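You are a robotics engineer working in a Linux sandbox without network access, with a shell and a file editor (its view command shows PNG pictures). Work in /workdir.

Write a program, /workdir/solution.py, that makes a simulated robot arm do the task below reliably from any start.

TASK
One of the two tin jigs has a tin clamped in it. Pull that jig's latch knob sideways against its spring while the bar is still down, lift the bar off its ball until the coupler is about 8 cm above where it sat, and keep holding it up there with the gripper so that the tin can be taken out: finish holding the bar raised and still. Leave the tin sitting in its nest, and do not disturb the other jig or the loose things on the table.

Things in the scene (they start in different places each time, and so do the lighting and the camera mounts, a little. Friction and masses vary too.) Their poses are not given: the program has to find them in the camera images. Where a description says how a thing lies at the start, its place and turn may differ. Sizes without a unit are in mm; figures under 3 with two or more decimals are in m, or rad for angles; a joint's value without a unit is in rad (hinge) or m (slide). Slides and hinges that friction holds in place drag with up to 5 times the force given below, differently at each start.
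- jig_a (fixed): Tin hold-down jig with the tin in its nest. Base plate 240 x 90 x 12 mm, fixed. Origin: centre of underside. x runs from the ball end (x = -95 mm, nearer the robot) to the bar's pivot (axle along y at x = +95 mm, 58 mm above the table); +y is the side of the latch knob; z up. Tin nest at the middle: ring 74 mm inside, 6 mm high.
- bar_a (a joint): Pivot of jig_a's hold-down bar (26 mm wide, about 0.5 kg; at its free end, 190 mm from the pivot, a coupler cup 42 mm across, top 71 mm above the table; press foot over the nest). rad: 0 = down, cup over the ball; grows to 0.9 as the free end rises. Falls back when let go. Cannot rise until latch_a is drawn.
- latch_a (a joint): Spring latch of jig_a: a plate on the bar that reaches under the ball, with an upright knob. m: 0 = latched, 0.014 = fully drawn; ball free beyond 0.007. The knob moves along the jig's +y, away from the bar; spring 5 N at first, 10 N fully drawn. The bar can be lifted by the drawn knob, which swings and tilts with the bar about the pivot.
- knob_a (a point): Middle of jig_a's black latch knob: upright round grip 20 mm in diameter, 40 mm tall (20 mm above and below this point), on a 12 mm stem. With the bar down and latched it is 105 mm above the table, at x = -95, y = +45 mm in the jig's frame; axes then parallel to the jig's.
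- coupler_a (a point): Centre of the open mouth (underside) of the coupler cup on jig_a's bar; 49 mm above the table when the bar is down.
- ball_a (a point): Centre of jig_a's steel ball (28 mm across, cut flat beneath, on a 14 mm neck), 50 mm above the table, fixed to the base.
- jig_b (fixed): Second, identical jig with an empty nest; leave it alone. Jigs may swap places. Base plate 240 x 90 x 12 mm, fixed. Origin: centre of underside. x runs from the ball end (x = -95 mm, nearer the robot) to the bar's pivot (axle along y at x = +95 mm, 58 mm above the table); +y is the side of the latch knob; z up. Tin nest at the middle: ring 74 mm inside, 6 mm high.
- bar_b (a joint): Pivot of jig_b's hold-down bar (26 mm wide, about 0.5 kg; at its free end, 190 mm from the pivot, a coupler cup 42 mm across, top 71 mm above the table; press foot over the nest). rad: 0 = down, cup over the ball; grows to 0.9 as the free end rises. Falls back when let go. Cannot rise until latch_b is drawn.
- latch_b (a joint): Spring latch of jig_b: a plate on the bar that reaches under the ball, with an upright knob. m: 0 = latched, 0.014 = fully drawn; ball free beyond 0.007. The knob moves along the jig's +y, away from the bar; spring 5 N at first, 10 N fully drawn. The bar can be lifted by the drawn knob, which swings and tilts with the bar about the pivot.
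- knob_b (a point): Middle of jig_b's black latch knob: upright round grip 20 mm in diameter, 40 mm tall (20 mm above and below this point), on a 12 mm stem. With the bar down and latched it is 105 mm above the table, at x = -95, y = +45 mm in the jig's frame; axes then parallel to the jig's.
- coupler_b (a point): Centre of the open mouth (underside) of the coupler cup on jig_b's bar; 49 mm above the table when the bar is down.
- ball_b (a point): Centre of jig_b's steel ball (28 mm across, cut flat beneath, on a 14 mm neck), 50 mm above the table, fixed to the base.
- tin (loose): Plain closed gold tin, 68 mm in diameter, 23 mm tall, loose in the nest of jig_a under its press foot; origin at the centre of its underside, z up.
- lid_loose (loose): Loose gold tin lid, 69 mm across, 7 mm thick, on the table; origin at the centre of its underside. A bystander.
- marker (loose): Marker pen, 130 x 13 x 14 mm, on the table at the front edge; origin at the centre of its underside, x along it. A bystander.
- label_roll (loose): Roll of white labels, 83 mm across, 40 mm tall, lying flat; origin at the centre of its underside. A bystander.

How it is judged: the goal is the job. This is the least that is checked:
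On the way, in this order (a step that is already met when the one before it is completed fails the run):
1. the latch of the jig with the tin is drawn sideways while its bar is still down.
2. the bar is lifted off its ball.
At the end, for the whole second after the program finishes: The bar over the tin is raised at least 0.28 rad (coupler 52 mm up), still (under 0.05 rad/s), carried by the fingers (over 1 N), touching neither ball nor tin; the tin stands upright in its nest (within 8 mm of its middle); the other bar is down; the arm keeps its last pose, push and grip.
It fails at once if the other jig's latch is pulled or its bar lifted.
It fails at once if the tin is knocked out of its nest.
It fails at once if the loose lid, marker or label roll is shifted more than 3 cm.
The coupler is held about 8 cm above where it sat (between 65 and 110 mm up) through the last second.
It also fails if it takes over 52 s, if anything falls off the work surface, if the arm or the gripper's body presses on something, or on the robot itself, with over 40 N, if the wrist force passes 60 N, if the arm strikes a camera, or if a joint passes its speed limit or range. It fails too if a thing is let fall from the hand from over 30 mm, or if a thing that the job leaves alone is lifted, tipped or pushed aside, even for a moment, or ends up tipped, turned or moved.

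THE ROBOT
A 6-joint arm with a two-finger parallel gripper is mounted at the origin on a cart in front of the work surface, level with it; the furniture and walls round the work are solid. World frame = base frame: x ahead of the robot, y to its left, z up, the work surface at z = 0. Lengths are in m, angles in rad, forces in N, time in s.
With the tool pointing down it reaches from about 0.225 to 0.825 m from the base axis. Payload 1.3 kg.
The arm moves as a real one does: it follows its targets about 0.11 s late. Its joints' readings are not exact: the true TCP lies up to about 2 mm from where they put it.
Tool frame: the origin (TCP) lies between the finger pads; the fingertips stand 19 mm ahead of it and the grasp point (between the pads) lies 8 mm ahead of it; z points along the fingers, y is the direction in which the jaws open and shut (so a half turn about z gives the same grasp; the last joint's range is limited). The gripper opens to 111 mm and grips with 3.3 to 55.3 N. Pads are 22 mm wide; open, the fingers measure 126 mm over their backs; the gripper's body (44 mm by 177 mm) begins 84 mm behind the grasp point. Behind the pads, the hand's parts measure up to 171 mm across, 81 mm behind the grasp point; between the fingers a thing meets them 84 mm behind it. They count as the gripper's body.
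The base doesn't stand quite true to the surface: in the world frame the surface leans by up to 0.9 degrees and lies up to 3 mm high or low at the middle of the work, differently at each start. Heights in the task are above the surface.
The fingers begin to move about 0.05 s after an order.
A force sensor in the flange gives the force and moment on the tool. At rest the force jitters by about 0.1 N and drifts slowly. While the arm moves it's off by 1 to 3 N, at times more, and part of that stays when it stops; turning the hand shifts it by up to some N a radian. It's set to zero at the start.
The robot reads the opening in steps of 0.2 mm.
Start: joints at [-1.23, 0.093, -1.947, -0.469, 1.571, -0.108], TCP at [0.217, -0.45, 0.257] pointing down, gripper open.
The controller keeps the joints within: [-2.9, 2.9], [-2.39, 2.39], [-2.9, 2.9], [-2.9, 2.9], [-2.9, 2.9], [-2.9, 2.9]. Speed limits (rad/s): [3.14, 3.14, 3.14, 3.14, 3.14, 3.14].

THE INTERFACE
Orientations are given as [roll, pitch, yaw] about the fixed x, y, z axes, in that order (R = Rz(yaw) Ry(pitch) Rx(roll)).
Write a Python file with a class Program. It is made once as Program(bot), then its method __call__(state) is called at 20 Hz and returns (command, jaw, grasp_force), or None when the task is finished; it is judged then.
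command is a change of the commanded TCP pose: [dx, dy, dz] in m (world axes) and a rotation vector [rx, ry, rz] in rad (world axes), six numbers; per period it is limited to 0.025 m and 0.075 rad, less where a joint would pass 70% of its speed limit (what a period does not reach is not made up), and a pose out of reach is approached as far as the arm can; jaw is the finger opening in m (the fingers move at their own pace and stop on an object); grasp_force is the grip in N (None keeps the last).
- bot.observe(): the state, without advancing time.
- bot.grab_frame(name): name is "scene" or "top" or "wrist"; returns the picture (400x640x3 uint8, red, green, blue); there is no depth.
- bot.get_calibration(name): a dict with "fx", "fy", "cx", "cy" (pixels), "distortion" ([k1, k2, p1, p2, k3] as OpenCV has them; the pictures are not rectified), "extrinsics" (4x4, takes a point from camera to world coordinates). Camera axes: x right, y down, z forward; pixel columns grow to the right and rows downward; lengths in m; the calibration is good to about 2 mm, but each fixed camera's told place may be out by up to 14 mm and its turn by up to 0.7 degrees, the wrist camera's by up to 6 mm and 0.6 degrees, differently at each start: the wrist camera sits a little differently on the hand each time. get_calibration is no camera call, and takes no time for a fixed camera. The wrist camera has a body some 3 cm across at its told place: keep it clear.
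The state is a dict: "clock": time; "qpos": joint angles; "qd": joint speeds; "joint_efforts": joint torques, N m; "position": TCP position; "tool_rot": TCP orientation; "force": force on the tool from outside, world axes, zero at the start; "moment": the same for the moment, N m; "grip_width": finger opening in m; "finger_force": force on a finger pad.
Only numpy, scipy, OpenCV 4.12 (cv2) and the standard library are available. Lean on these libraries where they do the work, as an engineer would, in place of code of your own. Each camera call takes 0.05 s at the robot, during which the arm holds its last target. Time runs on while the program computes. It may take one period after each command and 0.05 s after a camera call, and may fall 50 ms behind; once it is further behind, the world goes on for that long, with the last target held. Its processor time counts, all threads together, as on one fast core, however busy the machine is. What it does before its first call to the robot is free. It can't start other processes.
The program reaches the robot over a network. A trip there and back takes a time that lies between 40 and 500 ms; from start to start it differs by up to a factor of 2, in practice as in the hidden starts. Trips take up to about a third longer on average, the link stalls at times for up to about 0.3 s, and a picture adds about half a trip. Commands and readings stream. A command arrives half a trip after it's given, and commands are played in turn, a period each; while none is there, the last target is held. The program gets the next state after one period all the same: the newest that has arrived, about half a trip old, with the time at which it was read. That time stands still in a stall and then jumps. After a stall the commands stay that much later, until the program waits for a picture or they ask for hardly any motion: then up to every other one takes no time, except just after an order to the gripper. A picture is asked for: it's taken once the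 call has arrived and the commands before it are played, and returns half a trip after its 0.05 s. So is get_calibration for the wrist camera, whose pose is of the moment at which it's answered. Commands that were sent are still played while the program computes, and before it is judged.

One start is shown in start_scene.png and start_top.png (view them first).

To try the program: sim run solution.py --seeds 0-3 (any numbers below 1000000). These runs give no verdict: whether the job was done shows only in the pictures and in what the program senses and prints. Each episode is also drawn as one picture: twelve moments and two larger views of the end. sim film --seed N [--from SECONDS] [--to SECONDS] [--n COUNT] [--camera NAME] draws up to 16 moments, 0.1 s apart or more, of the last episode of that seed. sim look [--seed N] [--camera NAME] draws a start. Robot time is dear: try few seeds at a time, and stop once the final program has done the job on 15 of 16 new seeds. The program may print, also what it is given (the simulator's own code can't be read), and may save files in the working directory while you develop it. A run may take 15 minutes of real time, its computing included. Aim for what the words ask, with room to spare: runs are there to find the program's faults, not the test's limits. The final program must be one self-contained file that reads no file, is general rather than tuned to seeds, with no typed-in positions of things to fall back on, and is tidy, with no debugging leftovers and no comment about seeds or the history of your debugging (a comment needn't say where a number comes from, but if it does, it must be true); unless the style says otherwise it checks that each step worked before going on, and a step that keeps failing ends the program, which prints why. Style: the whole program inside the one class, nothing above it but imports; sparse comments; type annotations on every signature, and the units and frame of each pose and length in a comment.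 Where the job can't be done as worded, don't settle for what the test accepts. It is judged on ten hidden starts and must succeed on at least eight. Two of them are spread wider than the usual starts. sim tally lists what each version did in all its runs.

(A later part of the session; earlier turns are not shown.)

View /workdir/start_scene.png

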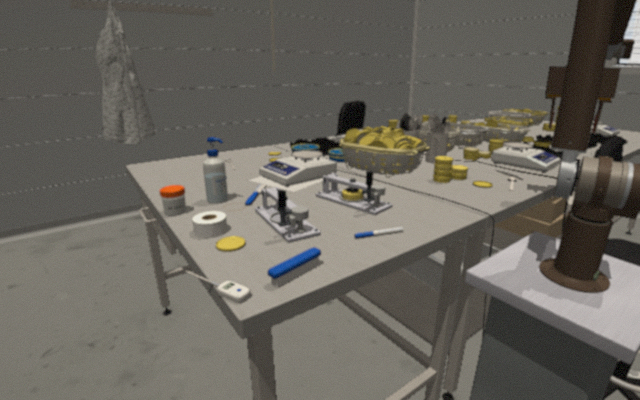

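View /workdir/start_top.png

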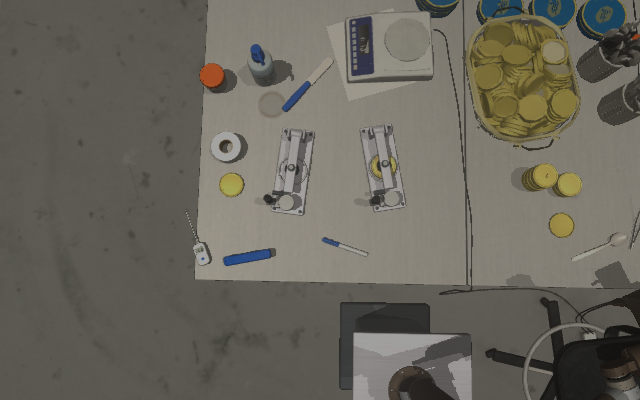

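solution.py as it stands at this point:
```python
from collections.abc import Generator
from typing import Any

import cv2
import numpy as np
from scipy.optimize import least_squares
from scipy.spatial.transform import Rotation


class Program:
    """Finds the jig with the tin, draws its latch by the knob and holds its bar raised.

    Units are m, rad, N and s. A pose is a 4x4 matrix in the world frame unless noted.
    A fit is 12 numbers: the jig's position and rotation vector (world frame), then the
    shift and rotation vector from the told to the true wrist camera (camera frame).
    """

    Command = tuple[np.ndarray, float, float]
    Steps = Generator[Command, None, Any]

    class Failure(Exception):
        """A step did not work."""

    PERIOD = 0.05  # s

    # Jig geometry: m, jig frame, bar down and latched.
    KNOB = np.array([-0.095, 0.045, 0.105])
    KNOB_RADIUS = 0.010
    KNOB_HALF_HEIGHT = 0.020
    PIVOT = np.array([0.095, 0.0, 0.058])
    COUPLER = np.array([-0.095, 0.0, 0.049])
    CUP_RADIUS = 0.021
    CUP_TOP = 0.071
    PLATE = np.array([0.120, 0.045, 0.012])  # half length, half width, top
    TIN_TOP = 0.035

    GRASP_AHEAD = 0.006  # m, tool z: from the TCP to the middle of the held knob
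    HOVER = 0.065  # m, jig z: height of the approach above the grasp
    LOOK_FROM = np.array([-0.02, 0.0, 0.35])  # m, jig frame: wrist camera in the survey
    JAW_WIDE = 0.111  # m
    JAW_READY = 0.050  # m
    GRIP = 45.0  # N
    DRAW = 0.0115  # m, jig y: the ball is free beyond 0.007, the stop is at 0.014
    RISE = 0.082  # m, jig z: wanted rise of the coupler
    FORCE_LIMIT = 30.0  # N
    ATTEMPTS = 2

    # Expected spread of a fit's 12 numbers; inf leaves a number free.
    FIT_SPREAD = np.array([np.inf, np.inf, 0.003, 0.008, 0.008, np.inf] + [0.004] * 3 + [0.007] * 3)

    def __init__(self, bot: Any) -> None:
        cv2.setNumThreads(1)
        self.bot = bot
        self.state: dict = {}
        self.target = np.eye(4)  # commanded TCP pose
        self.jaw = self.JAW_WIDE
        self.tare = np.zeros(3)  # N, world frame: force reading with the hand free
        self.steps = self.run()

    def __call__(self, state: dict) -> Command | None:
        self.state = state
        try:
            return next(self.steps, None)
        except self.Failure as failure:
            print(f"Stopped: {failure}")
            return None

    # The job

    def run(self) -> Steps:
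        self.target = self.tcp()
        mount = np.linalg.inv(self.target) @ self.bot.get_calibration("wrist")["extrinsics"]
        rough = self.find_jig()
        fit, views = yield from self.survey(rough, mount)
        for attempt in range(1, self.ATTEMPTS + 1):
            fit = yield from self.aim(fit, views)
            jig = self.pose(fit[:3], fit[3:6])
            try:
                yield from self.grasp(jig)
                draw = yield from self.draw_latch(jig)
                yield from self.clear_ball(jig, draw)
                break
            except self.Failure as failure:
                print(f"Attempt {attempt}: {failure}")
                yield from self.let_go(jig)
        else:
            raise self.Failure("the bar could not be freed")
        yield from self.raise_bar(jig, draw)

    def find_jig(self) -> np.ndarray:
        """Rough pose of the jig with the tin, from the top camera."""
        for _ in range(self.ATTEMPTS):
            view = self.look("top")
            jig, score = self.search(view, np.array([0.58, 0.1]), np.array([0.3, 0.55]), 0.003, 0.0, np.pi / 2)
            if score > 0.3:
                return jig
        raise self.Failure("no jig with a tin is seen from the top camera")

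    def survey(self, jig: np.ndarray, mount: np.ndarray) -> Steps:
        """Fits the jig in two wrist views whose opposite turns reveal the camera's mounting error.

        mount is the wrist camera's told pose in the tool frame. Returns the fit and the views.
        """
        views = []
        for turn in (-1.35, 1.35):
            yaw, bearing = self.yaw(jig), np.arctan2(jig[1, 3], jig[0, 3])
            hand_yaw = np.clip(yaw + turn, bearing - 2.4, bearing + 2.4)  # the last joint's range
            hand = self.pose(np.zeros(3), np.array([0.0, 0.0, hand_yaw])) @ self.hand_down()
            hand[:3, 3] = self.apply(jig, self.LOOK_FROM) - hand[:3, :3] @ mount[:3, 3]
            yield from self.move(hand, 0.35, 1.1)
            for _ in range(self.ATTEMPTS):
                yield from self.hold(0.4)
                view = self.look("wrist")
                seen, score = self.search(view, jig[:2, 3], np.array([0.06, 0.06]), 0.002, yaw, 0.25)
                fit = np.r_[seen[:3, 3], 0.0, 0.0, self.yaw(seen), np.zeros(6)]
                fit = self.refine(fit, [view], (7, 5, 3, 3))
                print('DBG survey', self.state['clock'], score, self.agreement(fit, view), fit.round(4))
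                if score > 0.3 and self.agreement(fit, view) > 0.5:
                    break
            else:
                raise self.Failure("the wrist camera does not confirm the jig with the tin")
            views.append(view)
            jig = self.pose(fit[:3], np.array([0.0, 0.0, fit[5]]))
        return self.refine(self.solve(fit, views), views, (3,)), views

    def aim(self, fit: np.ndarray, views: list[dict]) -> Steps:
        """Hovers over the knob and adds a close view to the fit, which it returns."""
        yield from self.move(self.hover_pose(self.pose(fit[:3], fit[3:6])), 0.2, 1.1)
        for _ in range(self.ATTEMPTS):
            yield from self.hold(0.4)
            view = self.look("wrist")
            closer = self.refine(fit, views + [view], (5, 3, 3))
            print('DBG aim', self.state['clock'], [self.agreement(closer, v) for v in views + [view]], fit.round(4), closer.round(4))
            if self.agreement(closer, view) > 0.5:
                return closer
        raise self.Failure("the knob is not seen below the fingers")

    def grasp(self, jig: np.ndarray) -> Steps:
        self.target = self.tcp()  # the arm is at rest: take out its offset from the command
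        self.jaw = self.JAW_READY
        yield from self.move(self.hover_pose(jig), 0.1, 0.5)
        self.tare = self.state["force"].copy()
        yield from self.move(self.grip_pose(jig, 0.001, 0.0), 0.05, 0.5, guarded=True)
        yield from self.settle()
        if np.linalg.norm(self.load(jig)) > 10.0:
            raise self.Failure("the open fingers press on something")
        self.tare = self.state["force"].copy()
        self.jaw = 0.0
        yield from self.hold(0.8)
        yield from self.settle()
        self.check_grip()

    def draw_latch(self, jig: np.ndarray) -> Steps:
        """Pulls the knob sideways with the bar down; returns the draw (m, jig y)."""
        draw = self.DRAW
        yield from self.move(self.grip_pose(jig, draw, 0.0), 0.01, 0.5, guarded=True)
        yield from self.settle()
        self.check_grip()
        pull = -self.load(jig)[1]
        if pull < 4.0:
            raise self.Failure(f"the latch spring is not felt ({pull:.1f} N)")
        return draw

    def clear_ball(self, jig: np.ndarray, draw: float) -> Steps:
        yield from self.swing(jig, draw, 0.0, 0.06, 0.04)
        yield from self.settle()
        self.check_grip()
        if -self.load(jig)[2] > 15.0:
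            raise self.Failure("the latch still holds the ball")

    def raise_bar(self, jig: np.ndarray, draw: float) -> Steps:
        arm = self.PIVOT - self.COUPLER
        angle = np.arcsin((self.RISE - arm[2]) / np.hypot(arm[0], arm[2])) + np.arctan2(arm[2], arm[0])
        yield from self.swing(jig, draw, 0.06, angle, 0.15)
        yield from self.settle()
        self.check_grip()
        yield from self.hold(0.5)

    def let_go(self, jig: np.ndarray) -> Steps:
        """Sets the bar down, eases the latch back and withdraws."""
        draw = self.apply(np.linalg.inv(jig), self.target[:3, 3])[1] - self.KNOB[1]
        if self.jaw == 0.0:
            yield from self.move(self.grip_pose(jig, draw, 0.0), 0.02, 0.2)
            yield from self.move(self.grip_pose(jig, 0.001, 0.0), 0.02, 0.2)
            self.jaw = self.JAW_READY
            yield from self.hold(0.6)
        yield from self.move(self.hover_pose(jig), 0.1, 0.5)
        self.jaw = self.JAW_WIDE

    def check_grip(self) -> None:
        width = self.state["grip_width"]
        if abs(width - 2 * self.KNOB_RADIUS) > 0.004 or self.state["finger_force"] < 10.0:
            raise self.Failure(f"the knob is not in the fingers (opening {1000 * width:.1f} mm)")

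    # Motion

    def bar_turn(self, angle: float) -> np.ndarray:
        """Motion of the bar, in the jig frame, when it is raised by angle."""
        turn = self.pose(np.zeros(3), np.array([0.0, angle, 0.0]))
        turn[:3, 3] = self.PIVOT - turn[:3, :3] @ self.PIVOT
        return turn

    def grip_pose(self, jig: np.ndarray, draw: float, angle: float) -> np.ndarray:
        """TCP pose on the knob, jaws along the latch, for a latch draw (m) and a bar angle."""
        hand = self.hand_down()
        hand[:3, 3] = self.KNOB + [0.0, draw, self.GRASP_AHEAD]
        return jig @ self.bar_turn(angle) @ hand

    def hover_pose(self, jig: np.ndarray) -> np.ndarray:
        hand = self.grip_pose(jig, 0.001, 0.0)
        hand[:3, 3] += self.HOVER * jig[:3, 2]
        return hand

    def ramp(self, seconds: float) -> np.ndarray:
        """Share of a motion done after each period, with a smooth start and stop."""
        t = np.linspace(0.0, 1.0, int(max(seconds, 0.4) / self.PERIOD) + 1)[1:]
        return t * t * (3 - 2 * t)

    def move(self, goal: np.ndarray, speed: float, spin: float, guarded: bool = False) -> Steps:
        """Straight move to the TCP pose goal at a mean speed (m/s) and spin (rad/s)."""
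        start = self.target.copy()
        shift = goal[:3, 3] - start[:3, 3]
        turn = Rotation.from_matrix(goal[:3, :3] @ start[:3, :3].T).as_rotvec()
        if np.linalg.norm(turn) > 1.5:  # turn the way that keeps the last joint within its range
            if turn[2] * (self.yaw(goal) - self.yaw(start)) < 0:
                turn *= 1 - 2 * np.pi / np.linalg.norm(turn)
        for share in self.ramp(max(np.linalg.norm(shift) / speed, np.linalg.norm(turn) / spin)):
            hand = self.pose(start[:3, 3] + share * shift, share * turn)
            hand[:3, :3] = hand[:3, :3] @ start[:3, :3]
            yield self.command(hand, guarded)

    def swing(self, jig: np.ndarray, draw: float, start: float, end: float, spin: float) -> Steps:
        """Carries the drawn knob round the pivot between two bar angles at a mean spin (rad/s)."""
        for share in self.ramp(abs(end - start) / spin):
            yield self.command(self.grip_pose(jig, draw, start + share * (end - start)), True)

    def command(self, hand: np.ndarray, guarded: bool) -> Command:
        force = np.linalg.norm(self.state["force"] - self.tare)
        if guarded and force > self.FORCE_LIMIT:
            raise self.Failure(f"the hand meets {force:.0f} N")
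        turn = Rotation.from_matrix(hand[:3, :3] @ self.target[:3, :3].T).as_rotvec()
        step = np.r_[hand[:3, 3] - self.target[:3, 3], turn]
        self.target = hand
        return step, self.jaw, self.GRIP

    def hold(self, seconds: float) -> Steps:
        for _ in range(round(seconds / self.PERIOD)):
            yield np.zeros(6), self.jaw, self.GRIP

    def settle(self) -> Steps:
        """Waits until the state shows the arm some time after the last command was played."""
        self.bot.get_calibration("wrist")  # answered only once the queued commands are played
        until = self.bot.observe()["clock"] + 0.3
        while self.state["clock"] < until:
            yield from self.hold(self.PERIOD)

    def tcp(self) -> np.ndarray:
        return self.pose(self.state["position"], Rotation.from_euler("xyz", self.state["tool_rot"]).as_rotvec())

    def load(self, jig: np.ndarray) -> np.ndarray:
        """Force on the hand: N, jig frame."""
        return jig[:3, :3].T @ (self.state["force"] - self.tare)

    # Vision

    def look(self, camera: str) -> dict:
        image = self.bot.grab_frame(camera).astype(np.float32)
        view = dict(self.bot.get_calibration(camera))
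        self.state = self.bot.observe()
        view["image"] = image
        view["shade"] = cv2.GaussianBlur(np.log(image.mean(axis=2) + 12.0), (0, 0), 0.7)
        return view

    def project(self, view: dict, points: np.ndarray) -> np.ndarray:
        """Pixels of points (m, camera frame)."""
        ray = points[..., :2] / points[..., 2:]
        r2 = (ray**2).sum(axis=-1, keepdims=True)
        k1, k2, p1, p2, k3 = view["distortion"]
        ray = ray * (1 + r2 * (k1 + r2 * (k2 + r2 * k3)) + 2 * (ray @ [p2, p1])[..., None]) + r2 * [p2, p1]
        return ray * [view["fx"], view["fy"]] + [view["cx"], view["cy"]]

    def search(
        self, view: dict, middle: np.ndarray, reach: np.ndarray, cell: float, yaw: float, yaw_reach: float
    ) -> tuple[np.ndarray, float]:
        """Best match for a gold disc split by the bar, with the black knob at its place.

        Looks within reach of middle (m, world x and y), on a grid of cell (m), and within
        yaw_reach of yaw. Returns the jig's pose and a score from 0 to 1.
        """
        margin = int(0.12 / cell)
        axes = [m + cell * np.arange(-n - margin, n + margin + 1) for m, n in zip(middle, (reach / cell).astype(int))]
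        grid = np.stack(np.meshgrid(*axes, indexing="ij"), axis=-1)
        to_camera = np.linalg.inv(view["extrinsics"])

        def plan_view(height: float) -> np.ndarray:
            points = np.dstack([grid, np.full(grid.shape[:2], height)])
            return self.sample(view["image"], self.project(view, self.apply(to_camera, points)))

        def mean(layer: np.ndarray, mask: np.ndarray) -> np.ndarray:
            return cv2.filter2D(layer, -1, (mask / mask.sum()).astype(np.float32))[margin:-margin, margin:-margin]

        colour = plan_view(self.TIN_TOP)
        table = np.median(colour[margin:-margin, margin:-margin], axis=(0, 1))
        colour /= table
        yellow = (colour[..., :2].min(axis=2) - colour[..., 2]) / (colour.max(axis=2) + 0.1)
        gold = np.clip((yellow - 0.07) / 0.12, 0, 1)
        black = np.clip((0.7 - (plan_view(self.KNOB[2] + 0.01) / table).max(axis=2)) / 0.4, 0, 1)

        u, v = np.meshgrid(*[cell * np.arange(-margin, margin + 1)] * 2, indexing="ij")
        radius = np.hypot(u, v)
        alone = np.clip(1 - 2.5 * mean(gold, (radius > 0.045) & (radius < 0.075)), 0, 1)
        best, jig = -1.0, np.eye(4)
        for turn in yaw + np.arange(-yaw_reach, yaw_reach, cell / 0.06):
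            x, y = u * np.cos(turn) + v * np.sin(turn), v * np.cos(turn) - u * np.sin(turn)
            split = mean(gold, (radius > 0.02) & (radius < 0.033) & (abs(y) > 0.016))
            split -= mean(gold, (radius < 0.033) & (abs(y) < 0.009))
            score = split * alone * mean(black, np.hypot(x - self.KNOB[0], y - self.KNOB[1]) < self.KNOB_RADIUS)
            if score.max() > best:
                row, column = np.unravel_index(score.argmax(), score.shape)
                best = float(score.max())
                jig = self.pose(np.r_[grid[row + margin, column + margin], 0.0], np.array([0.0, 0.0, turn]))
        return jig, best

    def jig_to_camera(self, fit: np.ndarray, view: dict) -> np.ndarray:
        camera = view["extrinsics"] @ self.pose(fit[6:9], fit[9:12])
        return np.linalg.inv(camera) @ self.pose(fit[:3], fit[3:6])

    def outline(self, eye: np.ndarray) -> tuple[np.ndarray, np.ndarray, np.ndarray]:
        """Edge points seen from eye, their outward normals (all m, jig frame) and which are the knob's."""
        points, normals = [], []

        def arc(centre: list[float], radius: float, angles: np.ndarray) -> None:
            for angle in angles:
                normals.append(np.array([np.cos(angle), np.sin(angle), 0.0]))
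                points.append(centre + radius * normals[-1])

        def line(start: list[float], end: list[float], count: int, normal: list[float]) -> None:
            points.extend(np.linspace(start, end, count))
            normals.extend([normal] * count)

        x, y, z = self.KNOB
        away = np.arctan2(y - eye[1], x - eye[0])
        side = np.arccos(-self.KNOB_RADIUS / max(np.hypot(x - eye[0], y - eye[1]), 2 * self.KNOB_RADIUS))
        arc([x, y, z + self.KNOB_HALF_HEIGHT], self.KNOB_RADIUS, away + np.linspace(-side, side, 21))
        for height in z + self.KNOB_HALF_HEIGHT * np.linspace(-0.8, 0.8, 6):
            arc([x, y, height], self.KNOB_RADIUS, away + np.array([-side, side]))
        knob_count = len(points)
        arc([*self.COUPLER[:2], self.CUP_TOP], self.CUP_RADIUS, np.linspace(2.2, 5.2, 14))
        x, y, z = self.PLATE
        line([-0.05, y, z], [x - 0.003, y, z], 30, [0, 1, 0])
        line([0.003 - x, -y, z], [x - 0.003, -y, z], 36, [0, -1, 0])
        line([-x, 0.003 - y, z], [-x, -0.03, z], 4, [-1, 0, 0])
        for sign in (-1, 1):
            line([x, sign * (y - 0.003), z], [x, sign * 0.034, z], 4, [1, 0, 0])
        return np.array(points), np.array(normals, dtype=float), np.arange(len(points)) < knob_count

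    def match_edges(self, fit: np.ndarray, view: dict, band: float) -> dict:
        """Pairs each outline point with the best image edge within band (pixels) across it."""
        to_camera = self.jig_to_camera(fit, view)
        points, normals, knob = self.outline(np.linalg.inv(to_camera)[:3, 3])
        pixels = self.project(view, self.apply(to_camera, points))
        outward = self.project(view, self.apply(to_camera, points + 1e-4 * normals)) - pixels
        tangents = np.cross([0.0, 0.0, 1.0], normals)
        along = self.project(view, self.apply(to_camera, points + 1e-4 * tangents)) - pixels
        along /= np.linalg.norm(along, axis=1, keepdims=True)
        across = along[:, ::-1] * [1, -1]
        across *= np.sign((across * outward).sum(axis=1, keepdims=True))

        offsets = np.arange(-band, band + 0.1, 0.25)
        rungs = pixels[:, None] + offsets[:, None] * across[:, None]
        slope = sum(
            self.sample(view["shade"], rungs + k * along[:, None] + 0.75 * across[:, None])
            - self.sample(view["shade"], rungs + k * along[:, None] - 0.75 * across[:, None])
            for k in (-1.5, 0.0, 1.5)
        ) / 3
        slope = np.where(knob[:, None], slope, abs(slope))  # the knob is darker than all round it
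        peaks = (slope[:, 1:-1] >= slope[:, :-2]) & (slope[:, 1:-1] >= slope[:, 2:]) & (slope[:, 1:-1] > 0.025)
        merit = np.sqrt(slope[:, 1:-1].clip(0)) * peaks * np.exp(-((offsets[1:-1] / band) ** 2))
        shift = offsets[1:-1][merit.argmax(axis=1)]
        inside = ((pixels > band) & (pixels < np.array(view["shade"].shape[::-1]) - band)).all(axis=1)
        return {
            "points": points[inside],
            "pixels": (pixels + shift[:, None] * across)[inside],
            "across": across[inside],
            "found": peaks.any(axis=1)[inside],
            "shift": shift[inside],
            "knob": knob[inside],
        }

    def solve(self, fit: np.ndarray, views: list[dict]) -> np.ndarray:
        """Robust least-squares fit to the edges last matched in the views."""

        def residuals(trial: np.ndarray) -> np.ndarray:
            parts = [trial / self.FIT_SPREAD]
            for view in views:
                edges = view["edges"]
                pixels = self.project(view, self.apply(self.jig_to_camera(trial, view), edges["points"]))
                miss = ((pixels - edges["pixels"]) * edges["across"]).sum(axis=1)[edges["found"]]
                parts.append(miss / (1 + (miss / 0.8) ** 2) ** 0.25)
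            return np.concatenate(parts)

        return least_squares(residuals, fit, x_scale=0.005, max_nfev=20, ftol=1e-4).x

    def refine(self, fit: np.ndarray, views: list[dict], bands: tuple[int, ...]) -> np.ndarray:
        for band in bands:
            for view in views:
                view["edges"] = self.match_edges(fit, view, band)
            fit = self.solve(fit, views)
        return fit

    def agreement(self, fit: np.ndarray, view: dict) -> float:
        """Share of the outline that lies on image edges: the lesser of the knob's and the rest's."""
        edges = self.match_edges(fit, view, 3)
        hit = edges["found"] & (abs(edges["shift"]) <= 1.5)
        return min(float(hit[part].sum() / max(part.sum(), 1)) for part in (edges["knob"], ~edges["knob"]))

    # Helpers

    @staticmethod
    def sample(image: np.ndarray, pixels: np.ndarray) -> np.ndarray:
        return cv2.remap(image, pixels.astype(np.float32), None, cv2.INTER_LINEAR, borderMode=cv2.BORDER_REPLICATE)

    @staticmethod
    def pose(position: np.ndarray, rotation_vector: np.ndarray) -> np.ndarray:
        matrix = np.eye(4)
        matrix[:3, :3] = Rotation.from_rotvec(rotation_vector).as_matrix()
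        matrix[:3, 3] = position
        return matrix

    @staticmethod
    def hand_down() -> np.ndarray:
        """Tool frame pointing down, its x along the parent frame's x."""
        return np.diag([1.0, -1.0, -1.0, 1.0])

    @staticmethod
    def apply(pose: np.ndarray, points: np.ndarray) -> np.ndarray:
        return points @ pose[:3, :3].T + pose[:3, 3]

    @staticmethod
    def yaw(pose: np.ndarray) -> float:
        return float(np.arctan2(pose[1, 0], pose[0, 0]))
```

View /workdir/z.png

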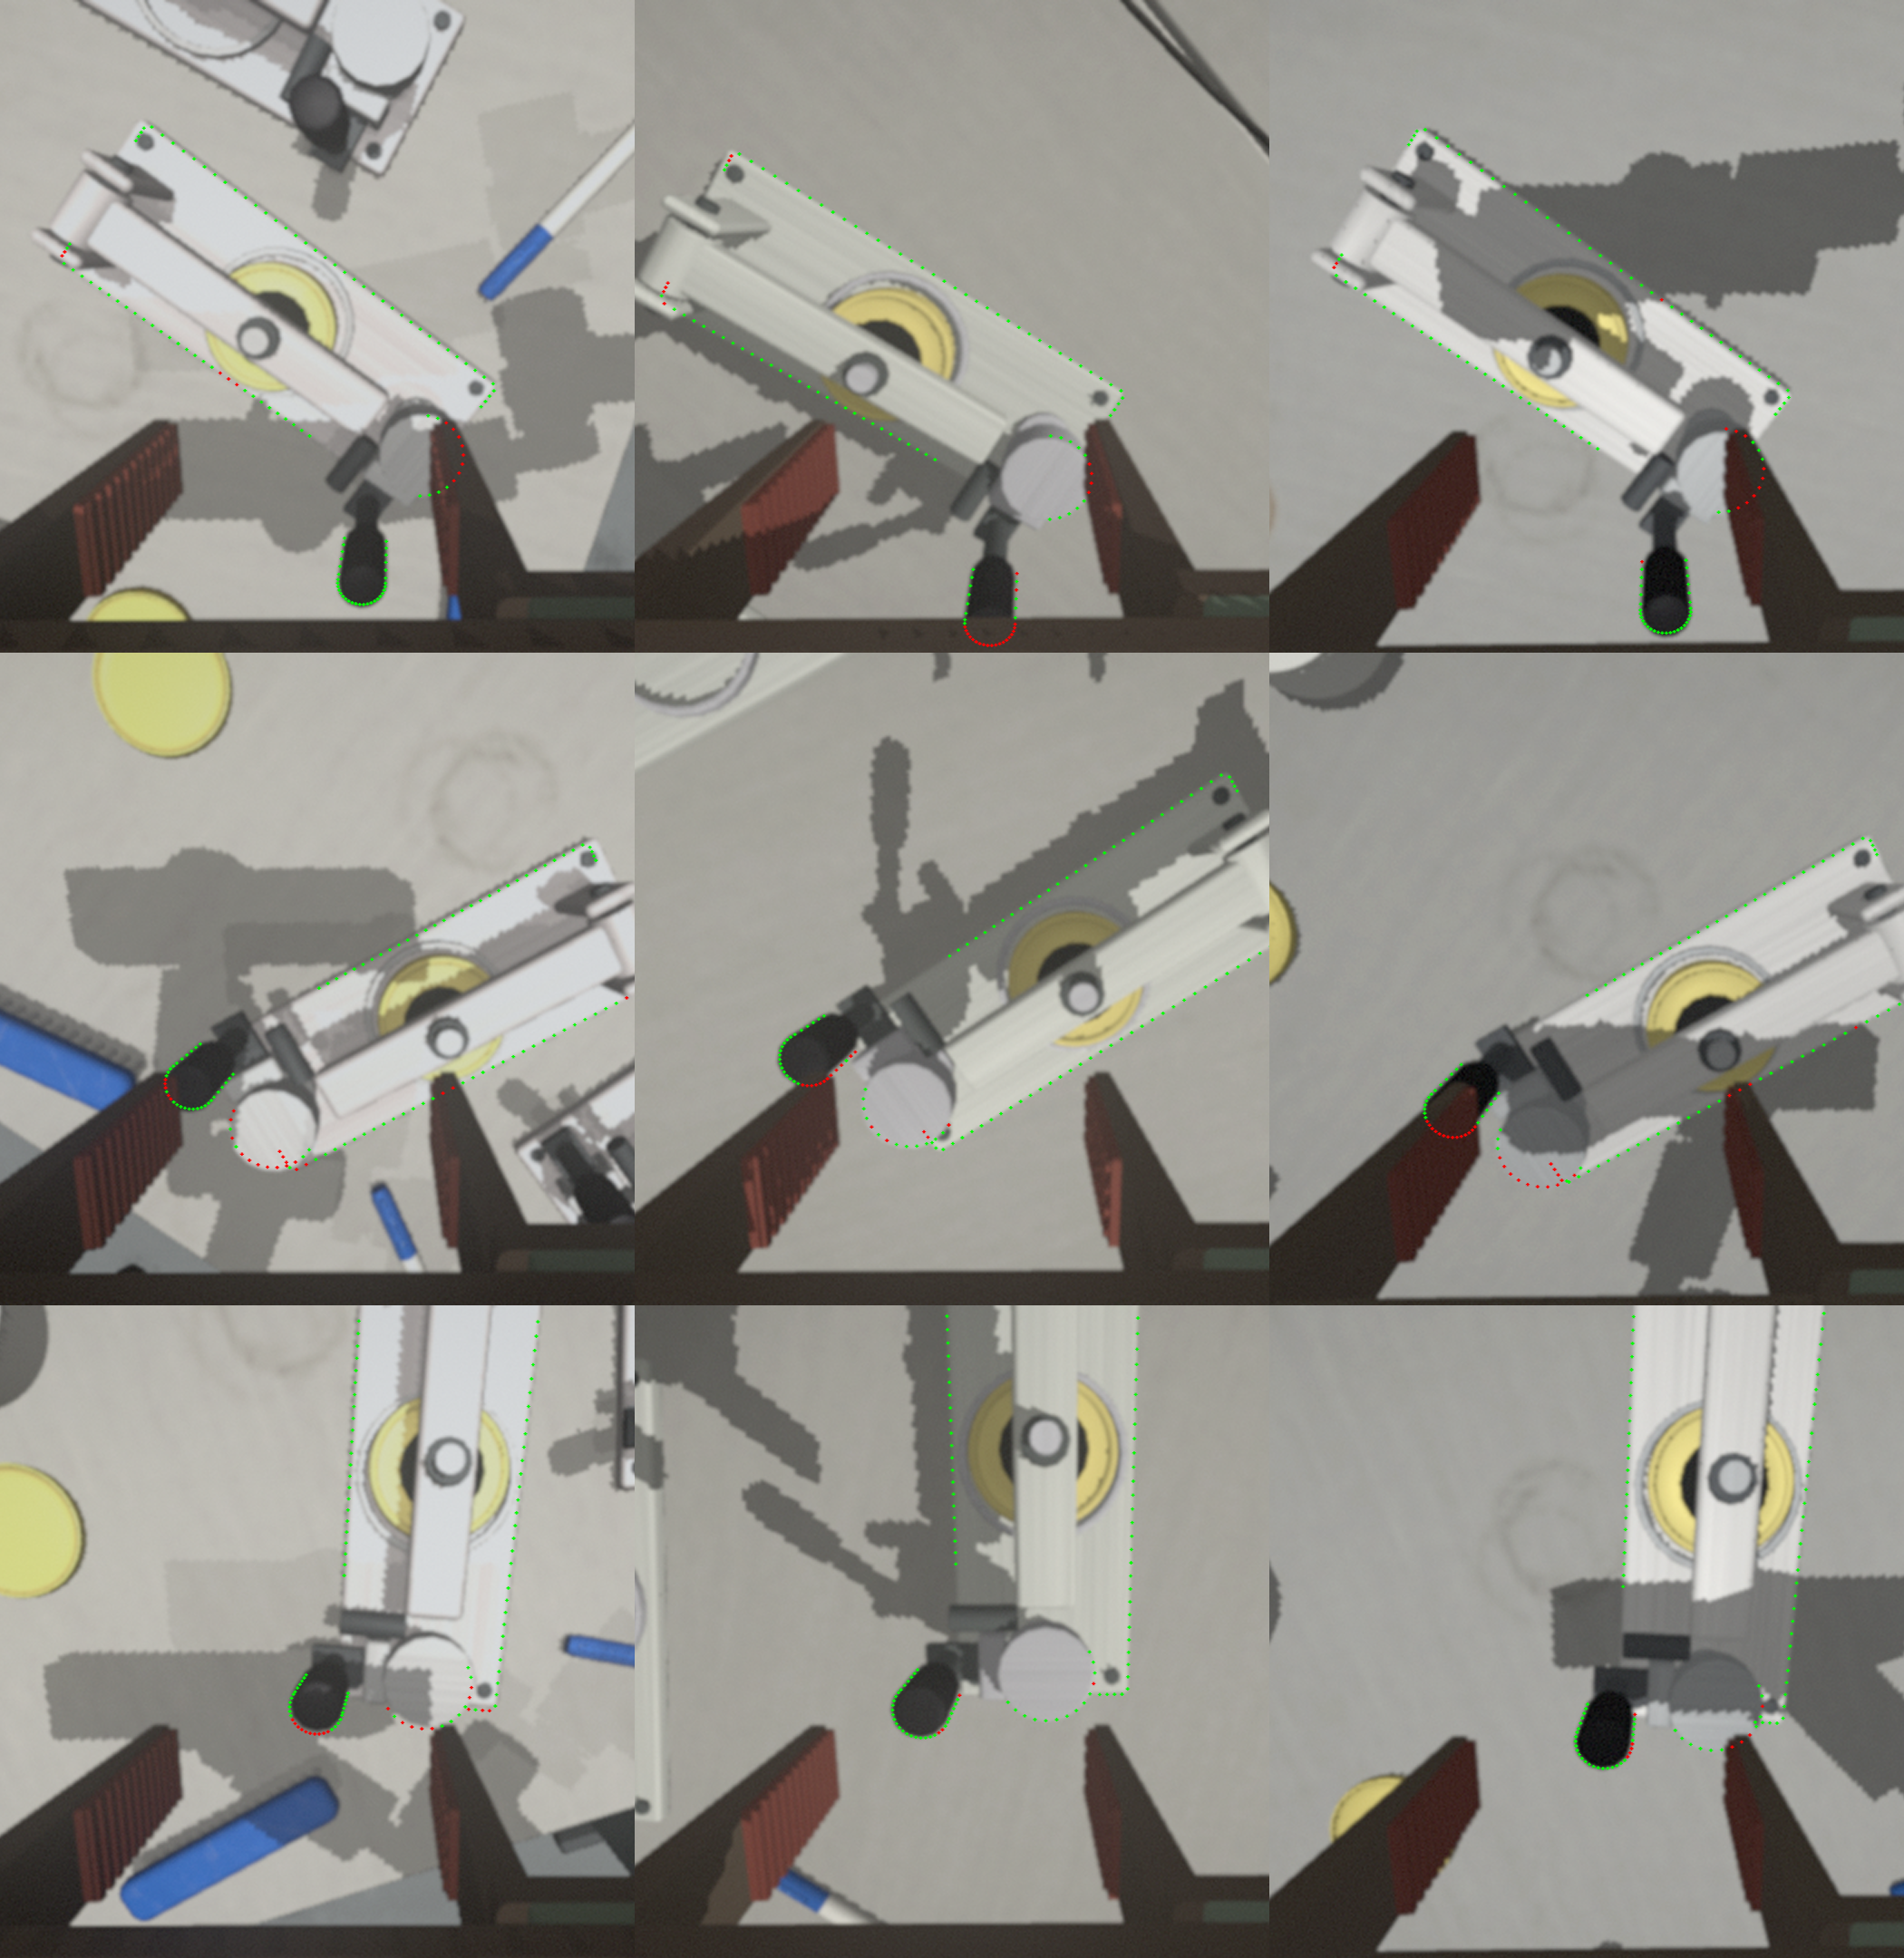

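```bash
cd /workdir; python3 - <<'E'
s=open('solution.py').read()
s=s.replace('cv2.GaussianBlur(np.log(image.mean(axis=2) + 12.0), (0, 0), 0.7)','cv2.GaussianBlur(image.mean(axis=2), (0, 0), 0.7)')
s=s.replace('''        ) / 3
''','''        ) / (3 * self.sample(view["shade"], rungs).mean(axis=1, keepdims=True) + 30)
''')
s=s.replace("parts.append(miss / (1 + (miss / 0.8) ** 2) ** 0.25)","parts.append(0.5 * miss / (1 + (miss / 0.8) ** 2) ** 0.25)")
s='\n'.join(l for l in s.split('\n') if "DBG" not in l)
open('solution.py','w').write(s)
E
cat > tail.py <<'E'


import pickle
np.set_printoptions(precision=4,suppress=True,linewidth=200)
Base=Program
class Program(Base):
    def __init__(s,bot):
        super().__init__(bot); s.log=[]; s.vs=[]; s.jig=None; s.fits=[]
    def __call__(s,st):
        c=super().__call__(st)
        s.log.append((st,s.target.copy(),s.tare.copy()))
        if c is None:
            ex={k:(s.bot.grab_frame(k),s.bot.get_calibration(k)) for k in ('wrist','top','scene')}
            n=f"d/r_{s.vs[0]['extrinsics'][0,3]:.4f}_{s.vs[0]['extrinsics'][1,3]:.4f}_{s.vs[0]['image'].mean():.2f}.pkl"
            pickle.dump(dict(log=s.log,vs=s.vs,jig=s.jig,ex=ex,fits=s.fits),open(n,'wb'));print(n)
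        return c
    def look(s,c):
        v=super().look(c);s.vs.append(v);return v
    def search(s,*a):
        r=super().search(*a);print('search',round(s.state['clock'],1),r[0][:2,3],round(s.yaw(r[0]),3),round(r[1],2));return r
    def refine(s,f,v,b):
        r=super().refine(f,v,b);print('fit',r,np.round([s.agreement(r,x) for x in v],2));s.fits.append(r);return r
    def grasp(s,j):
        s.jig=j;yield from super().grasp(j)
    def settle(s):
        yield from super().settle()
        if s.jig is not None:
            print('settle',round(s.state['clock'],1),'F',s.load(s.jig).round(1),'err',(s.jig[:3,:3].T@(s.state['position']-s.target[:3,3])*1000).round(1),'w',s.state['grip_width'],round(s.state['finger_force'],1))
E
cat solution.py tail.py > dbg.py; python3 t2.py | tail -15; sim run dbg.py --seeds 0-1
```

```text
0.96 [ 0.498   0.29   -0.3642] [ 0.4937  0.2907 -0.0018  0.0023 -0.0028 -0.3988  0.      0.0007 -0.0031 -0.0022  0.0017  0.0004] 0.9891304347826086 0.14012455940246582
0.84 [ 0.504   0.286  -0.3642] [ 0.5008  0.2886 -0.0026 -0.0005 -0.0021 -0.3969  0.      0.001  -0.0045 -0.0018  0.0004  0.0001] 0.8478260869565217 0.13800978660583496
0.75 [ 0.488   0.286  -0.3975] [ 0.4873  0.2866 -0.0014  0.0016 -0.0001 -0.3959  0.      0.0005 -0.0024 -0.0015  0.0009  0.0002] 0.8152173913043478 0.13238000869750977
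0.78 [ 0.496   0.288  -0.3975] [ 0.4945  0.2893 -0.0033  0.0007  0.0005 -0.3949  0.      0.0012 -0.0058  0.001   0.0009  0.0002] 0.9444444444444444 0.1295919418334961
J [ 0.4942  0.2832 -0.0027  0.0002  0.0075 -0.3867  0.0047 -0.0004 -0.005   0.0063  0.0093 -0.0073] [0.9090909090909091, 0.8369565217391305, 0.782608695652174, 0.7878787878787878] 0.07890629768371582
0.71 [0.594 0.064 0.261] [ 0.5956  0.0638  0.0007 -0.0088  0.0021  0.2464 -0.     -0.0003  0.0012  0.0024 -0.0062 -0.0014] 0.696969696969697 0.1305408477783203
0.71 [0.596 0.07  0.261] [ 0.597   0.0678 -0.     -0.0026  0.0021  0.2512  0.      0.     -0.0001 -0.0005 -0.0025 -0.0006] 0.42424242424242425 0.13543224334716797
0.88 [0.596  0.062  0.2277] [ 0.595   0.0647  0.0006 -0.006   0.0008  0.2478 -0.     -0.0002  0.001   0.0046 -0.0015 -0.0003] 0.8484848484848485 0.12568974494934082
0.97 [0.598 0.066 0.261] [ 0.5956  0.0664 -0.0001 -0.0051  0.0005  0.2494  0.      0.     -0.0002  0.0008 -0.0038 -0.0009] 1.0 0.12700486183166504
J [ 0.5971  0.0642  0.0004 -0.0069 -0.0003  0.2523  0.0016  0.0007  0.0008  0.0081  0.0003 -0.0021] [0.1956521739130435, 0.42424242424242425, 0.8484848484848485, 0.9850746268656716] 0.0642552375793457
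0.97 [ 0.594   0.252  -0.3642] [ 0.592   0.2515 -0.0003  0.0039 -0.0031 -0.3702  0.      0.0001 -0.0005 -0.002   0.0032  0.0007] 0.967391304347826 0.13350701332092285
0.84 [ 0.6     0.256  -0.3308] [ 0.596   0.2537  0.0001  0.0011 -0.0048 -0.3711 -0.     -0.      0.0001 -0.0008  0.0036  0.0008] 0.8695652173913043 0.13520312309265137
0.74 [ 0.59    0.246  -0.3642] [ 0.5896  0.2461 -0.001   0.0038 -0.0005 -0.3641  0.      0.0004 -0.0018 -0.003   0.0017  0.0004] 0.48484848484848486 0.13370037078857422
0.93 [ 0.594   0.25   -0.3642] [ 0.5926  0.2507 -0.0017  0.0013  0.0006 -0.3646  0.      0.0007 -0.0029  0.0007  0.0011  0.0003] 0.9444444444444444 0.12833857536315918
J [ 0.5976  0.249  -0.0002  0.0058  0.0002 -0.3677 -0.0018 -0.0029 -0.001   0.0052  0.0095 -0.0009] [0.967391304347826, 0.8913043478260869, 0.5454545454545454, 0.9583333333333334] 0.06297564506530762
seed 0: stopped at 19.11 s: the force at the wrist passed 60 N (19.11 s, 1.58 s of it while the program computed)
  peaks (forces smoothed over 0.04 s; joint_speed as a share of its limit): {'wrist_N': 60.68, 'joint_speed': 0.57}
  printed:
    search 0.4 [0.607 0.247] -0.371 0.96
    search 4.9 [0.601 0.251] -0.354 0.96
    fit [ 0.5988  0.2514 -0.0015 -0.0002 -0.0005 -0.3681  0.      0.0006 -0.0026 -0.0002  0.0003  0.0001] [0.97]
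    search 8.3 [0.5948 0.2474] -0.351 0.98
    fit [ 0.5928  0.2481 -0.0018 -0.0011  0.0032 -0.3722  0.      0.0007 -0.0032  0.002   0.0019  0.0004] [0.98]
    fit [ 0.5958  0.2487 -0.0017 -0.0015  0.0018 -0.3705  0.001  -0.0013 -0.0034  0.0028  0.0044  0.001 ] [0.97 0.98]
    fit [ 0.5957  0.2489 -0.0016 -0.0013  0.0028 -0.3672 -0.0002 -0.0021 -0.0034  0.0008  0.0088 -0.0005] [0.96 0.99 0.96]
    settle 12.9 F [0.2 0.3 0.7] err [0.2 0.1 0.2] w 0.050096 0.0
    settle 14.2 F [-3.5 -4.2  5.2] err [ 0.5 -0.9 -0. ] w 0.01919 45.0
    settle 15.8 F [-5.7 -8.6 11.7] err [ 0.5 -3.9 -0.1] w 0.019392 45.0
    settle 17.8 F [-5.5 -6.9  1.9] err [ -2.1  -6.7 -10.8] w 0.019392 45.1
    Stopped: the hand meets 32 N
seed 1: ran (34.47 s, 1.53 s of it while the program computed)
  peaks (forces smoothed over 0.04 s; joint_speed as a share of its limit): {'wrist_N': 26.74, 'joint_speed': 0.55}
  printed:
    search 0.4 [0.58  0.133] 0.479 0.93
    search 4.5 [0.592 0.119] 0.463 0.98
    fit [ 0.5914  0.119  -0.0041 -0.0023  0.0008  0.462  -0.      0.0016 -0.007  -0.0009 -0.0019 -0.0004] [0.87]
    search 8.0 [0.5834 0.113 ] 0.479 1.0
    fit [ 0.5831  0.1118 -0.0022 -0.     -0.0016  0.4558 -0.      0.0009 -0.0038  0.0001 -0.0011 -0.0003] [0.74]
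    fit [ 0.5872  0.1135 -0.004  -0.0055  0.0004  0.4599  0.0061  0.0017 -0.0069  0.0033 -0.0003  0.0002] [0.87 0.88]
    fit [ 0.5867  0.1134 -0.004  -0.0057  0.004   0.4633  0.005   0.0012 -0.0069  0.002   0.0046 -0.0008] [0.87 0.83 0.64]
    settle 12.5 F [-0.   0.4  0.2] err [-0.3 -1.   0.1] w 0.050096 0.0
    settle 13.8 F [ 0.7 -0.1 -0.5] err [-0.4 -1.9  0.1] w 0.01919 44.9
    settle 15.4 F [ 3.4 -6.8  0.6] err [-0.5 -9.4  0.1] w 0.019392 45.2
    settle 17.5 F [ 16.4  -9.8 -19.6] err [-3.9 -7.9 -9.7] w 0.019392 45.0
    Attempt 1: the latch still holds the ball
    fit [ 0.5869  0.1134 -0.0036 -0.0056  0.0033  0.4647  0.0052  0.0011 -0.007   0.0016  0.0035 -0.0029] [0.87 0.91 0.79]
    settle 23.4 F [0.  0.  0.4] err [0.3 0.8 0.1] w 0.050096 0.0
    settle 24.8 F [-3.2  0.1  3.5] err [-0.4 -1.8  0.2] w 0.019392 44.7
    settle 26.3 F [-5.4 -7.4  9.4] err [-0.4 -7.7  0.1] w 0.019392 44.8
    settle 28.3 F [ 3.  -8.2 -2.7] err [-2.3 -5.1 -5.9] w 0.019392 44.8
    settle 31.4 F [-5.  -7.4 -0.4] err [-5.9 -6.8 -4.3] w 0.019392 44.8
    d/r_0.3592_0.2540_104.70.pkl
seed 0 drawn, picture: /workdir/pics/film_6_0.png
seed 1 drawn, picture: /workdir/pics/film_6_1.png
2 run
```

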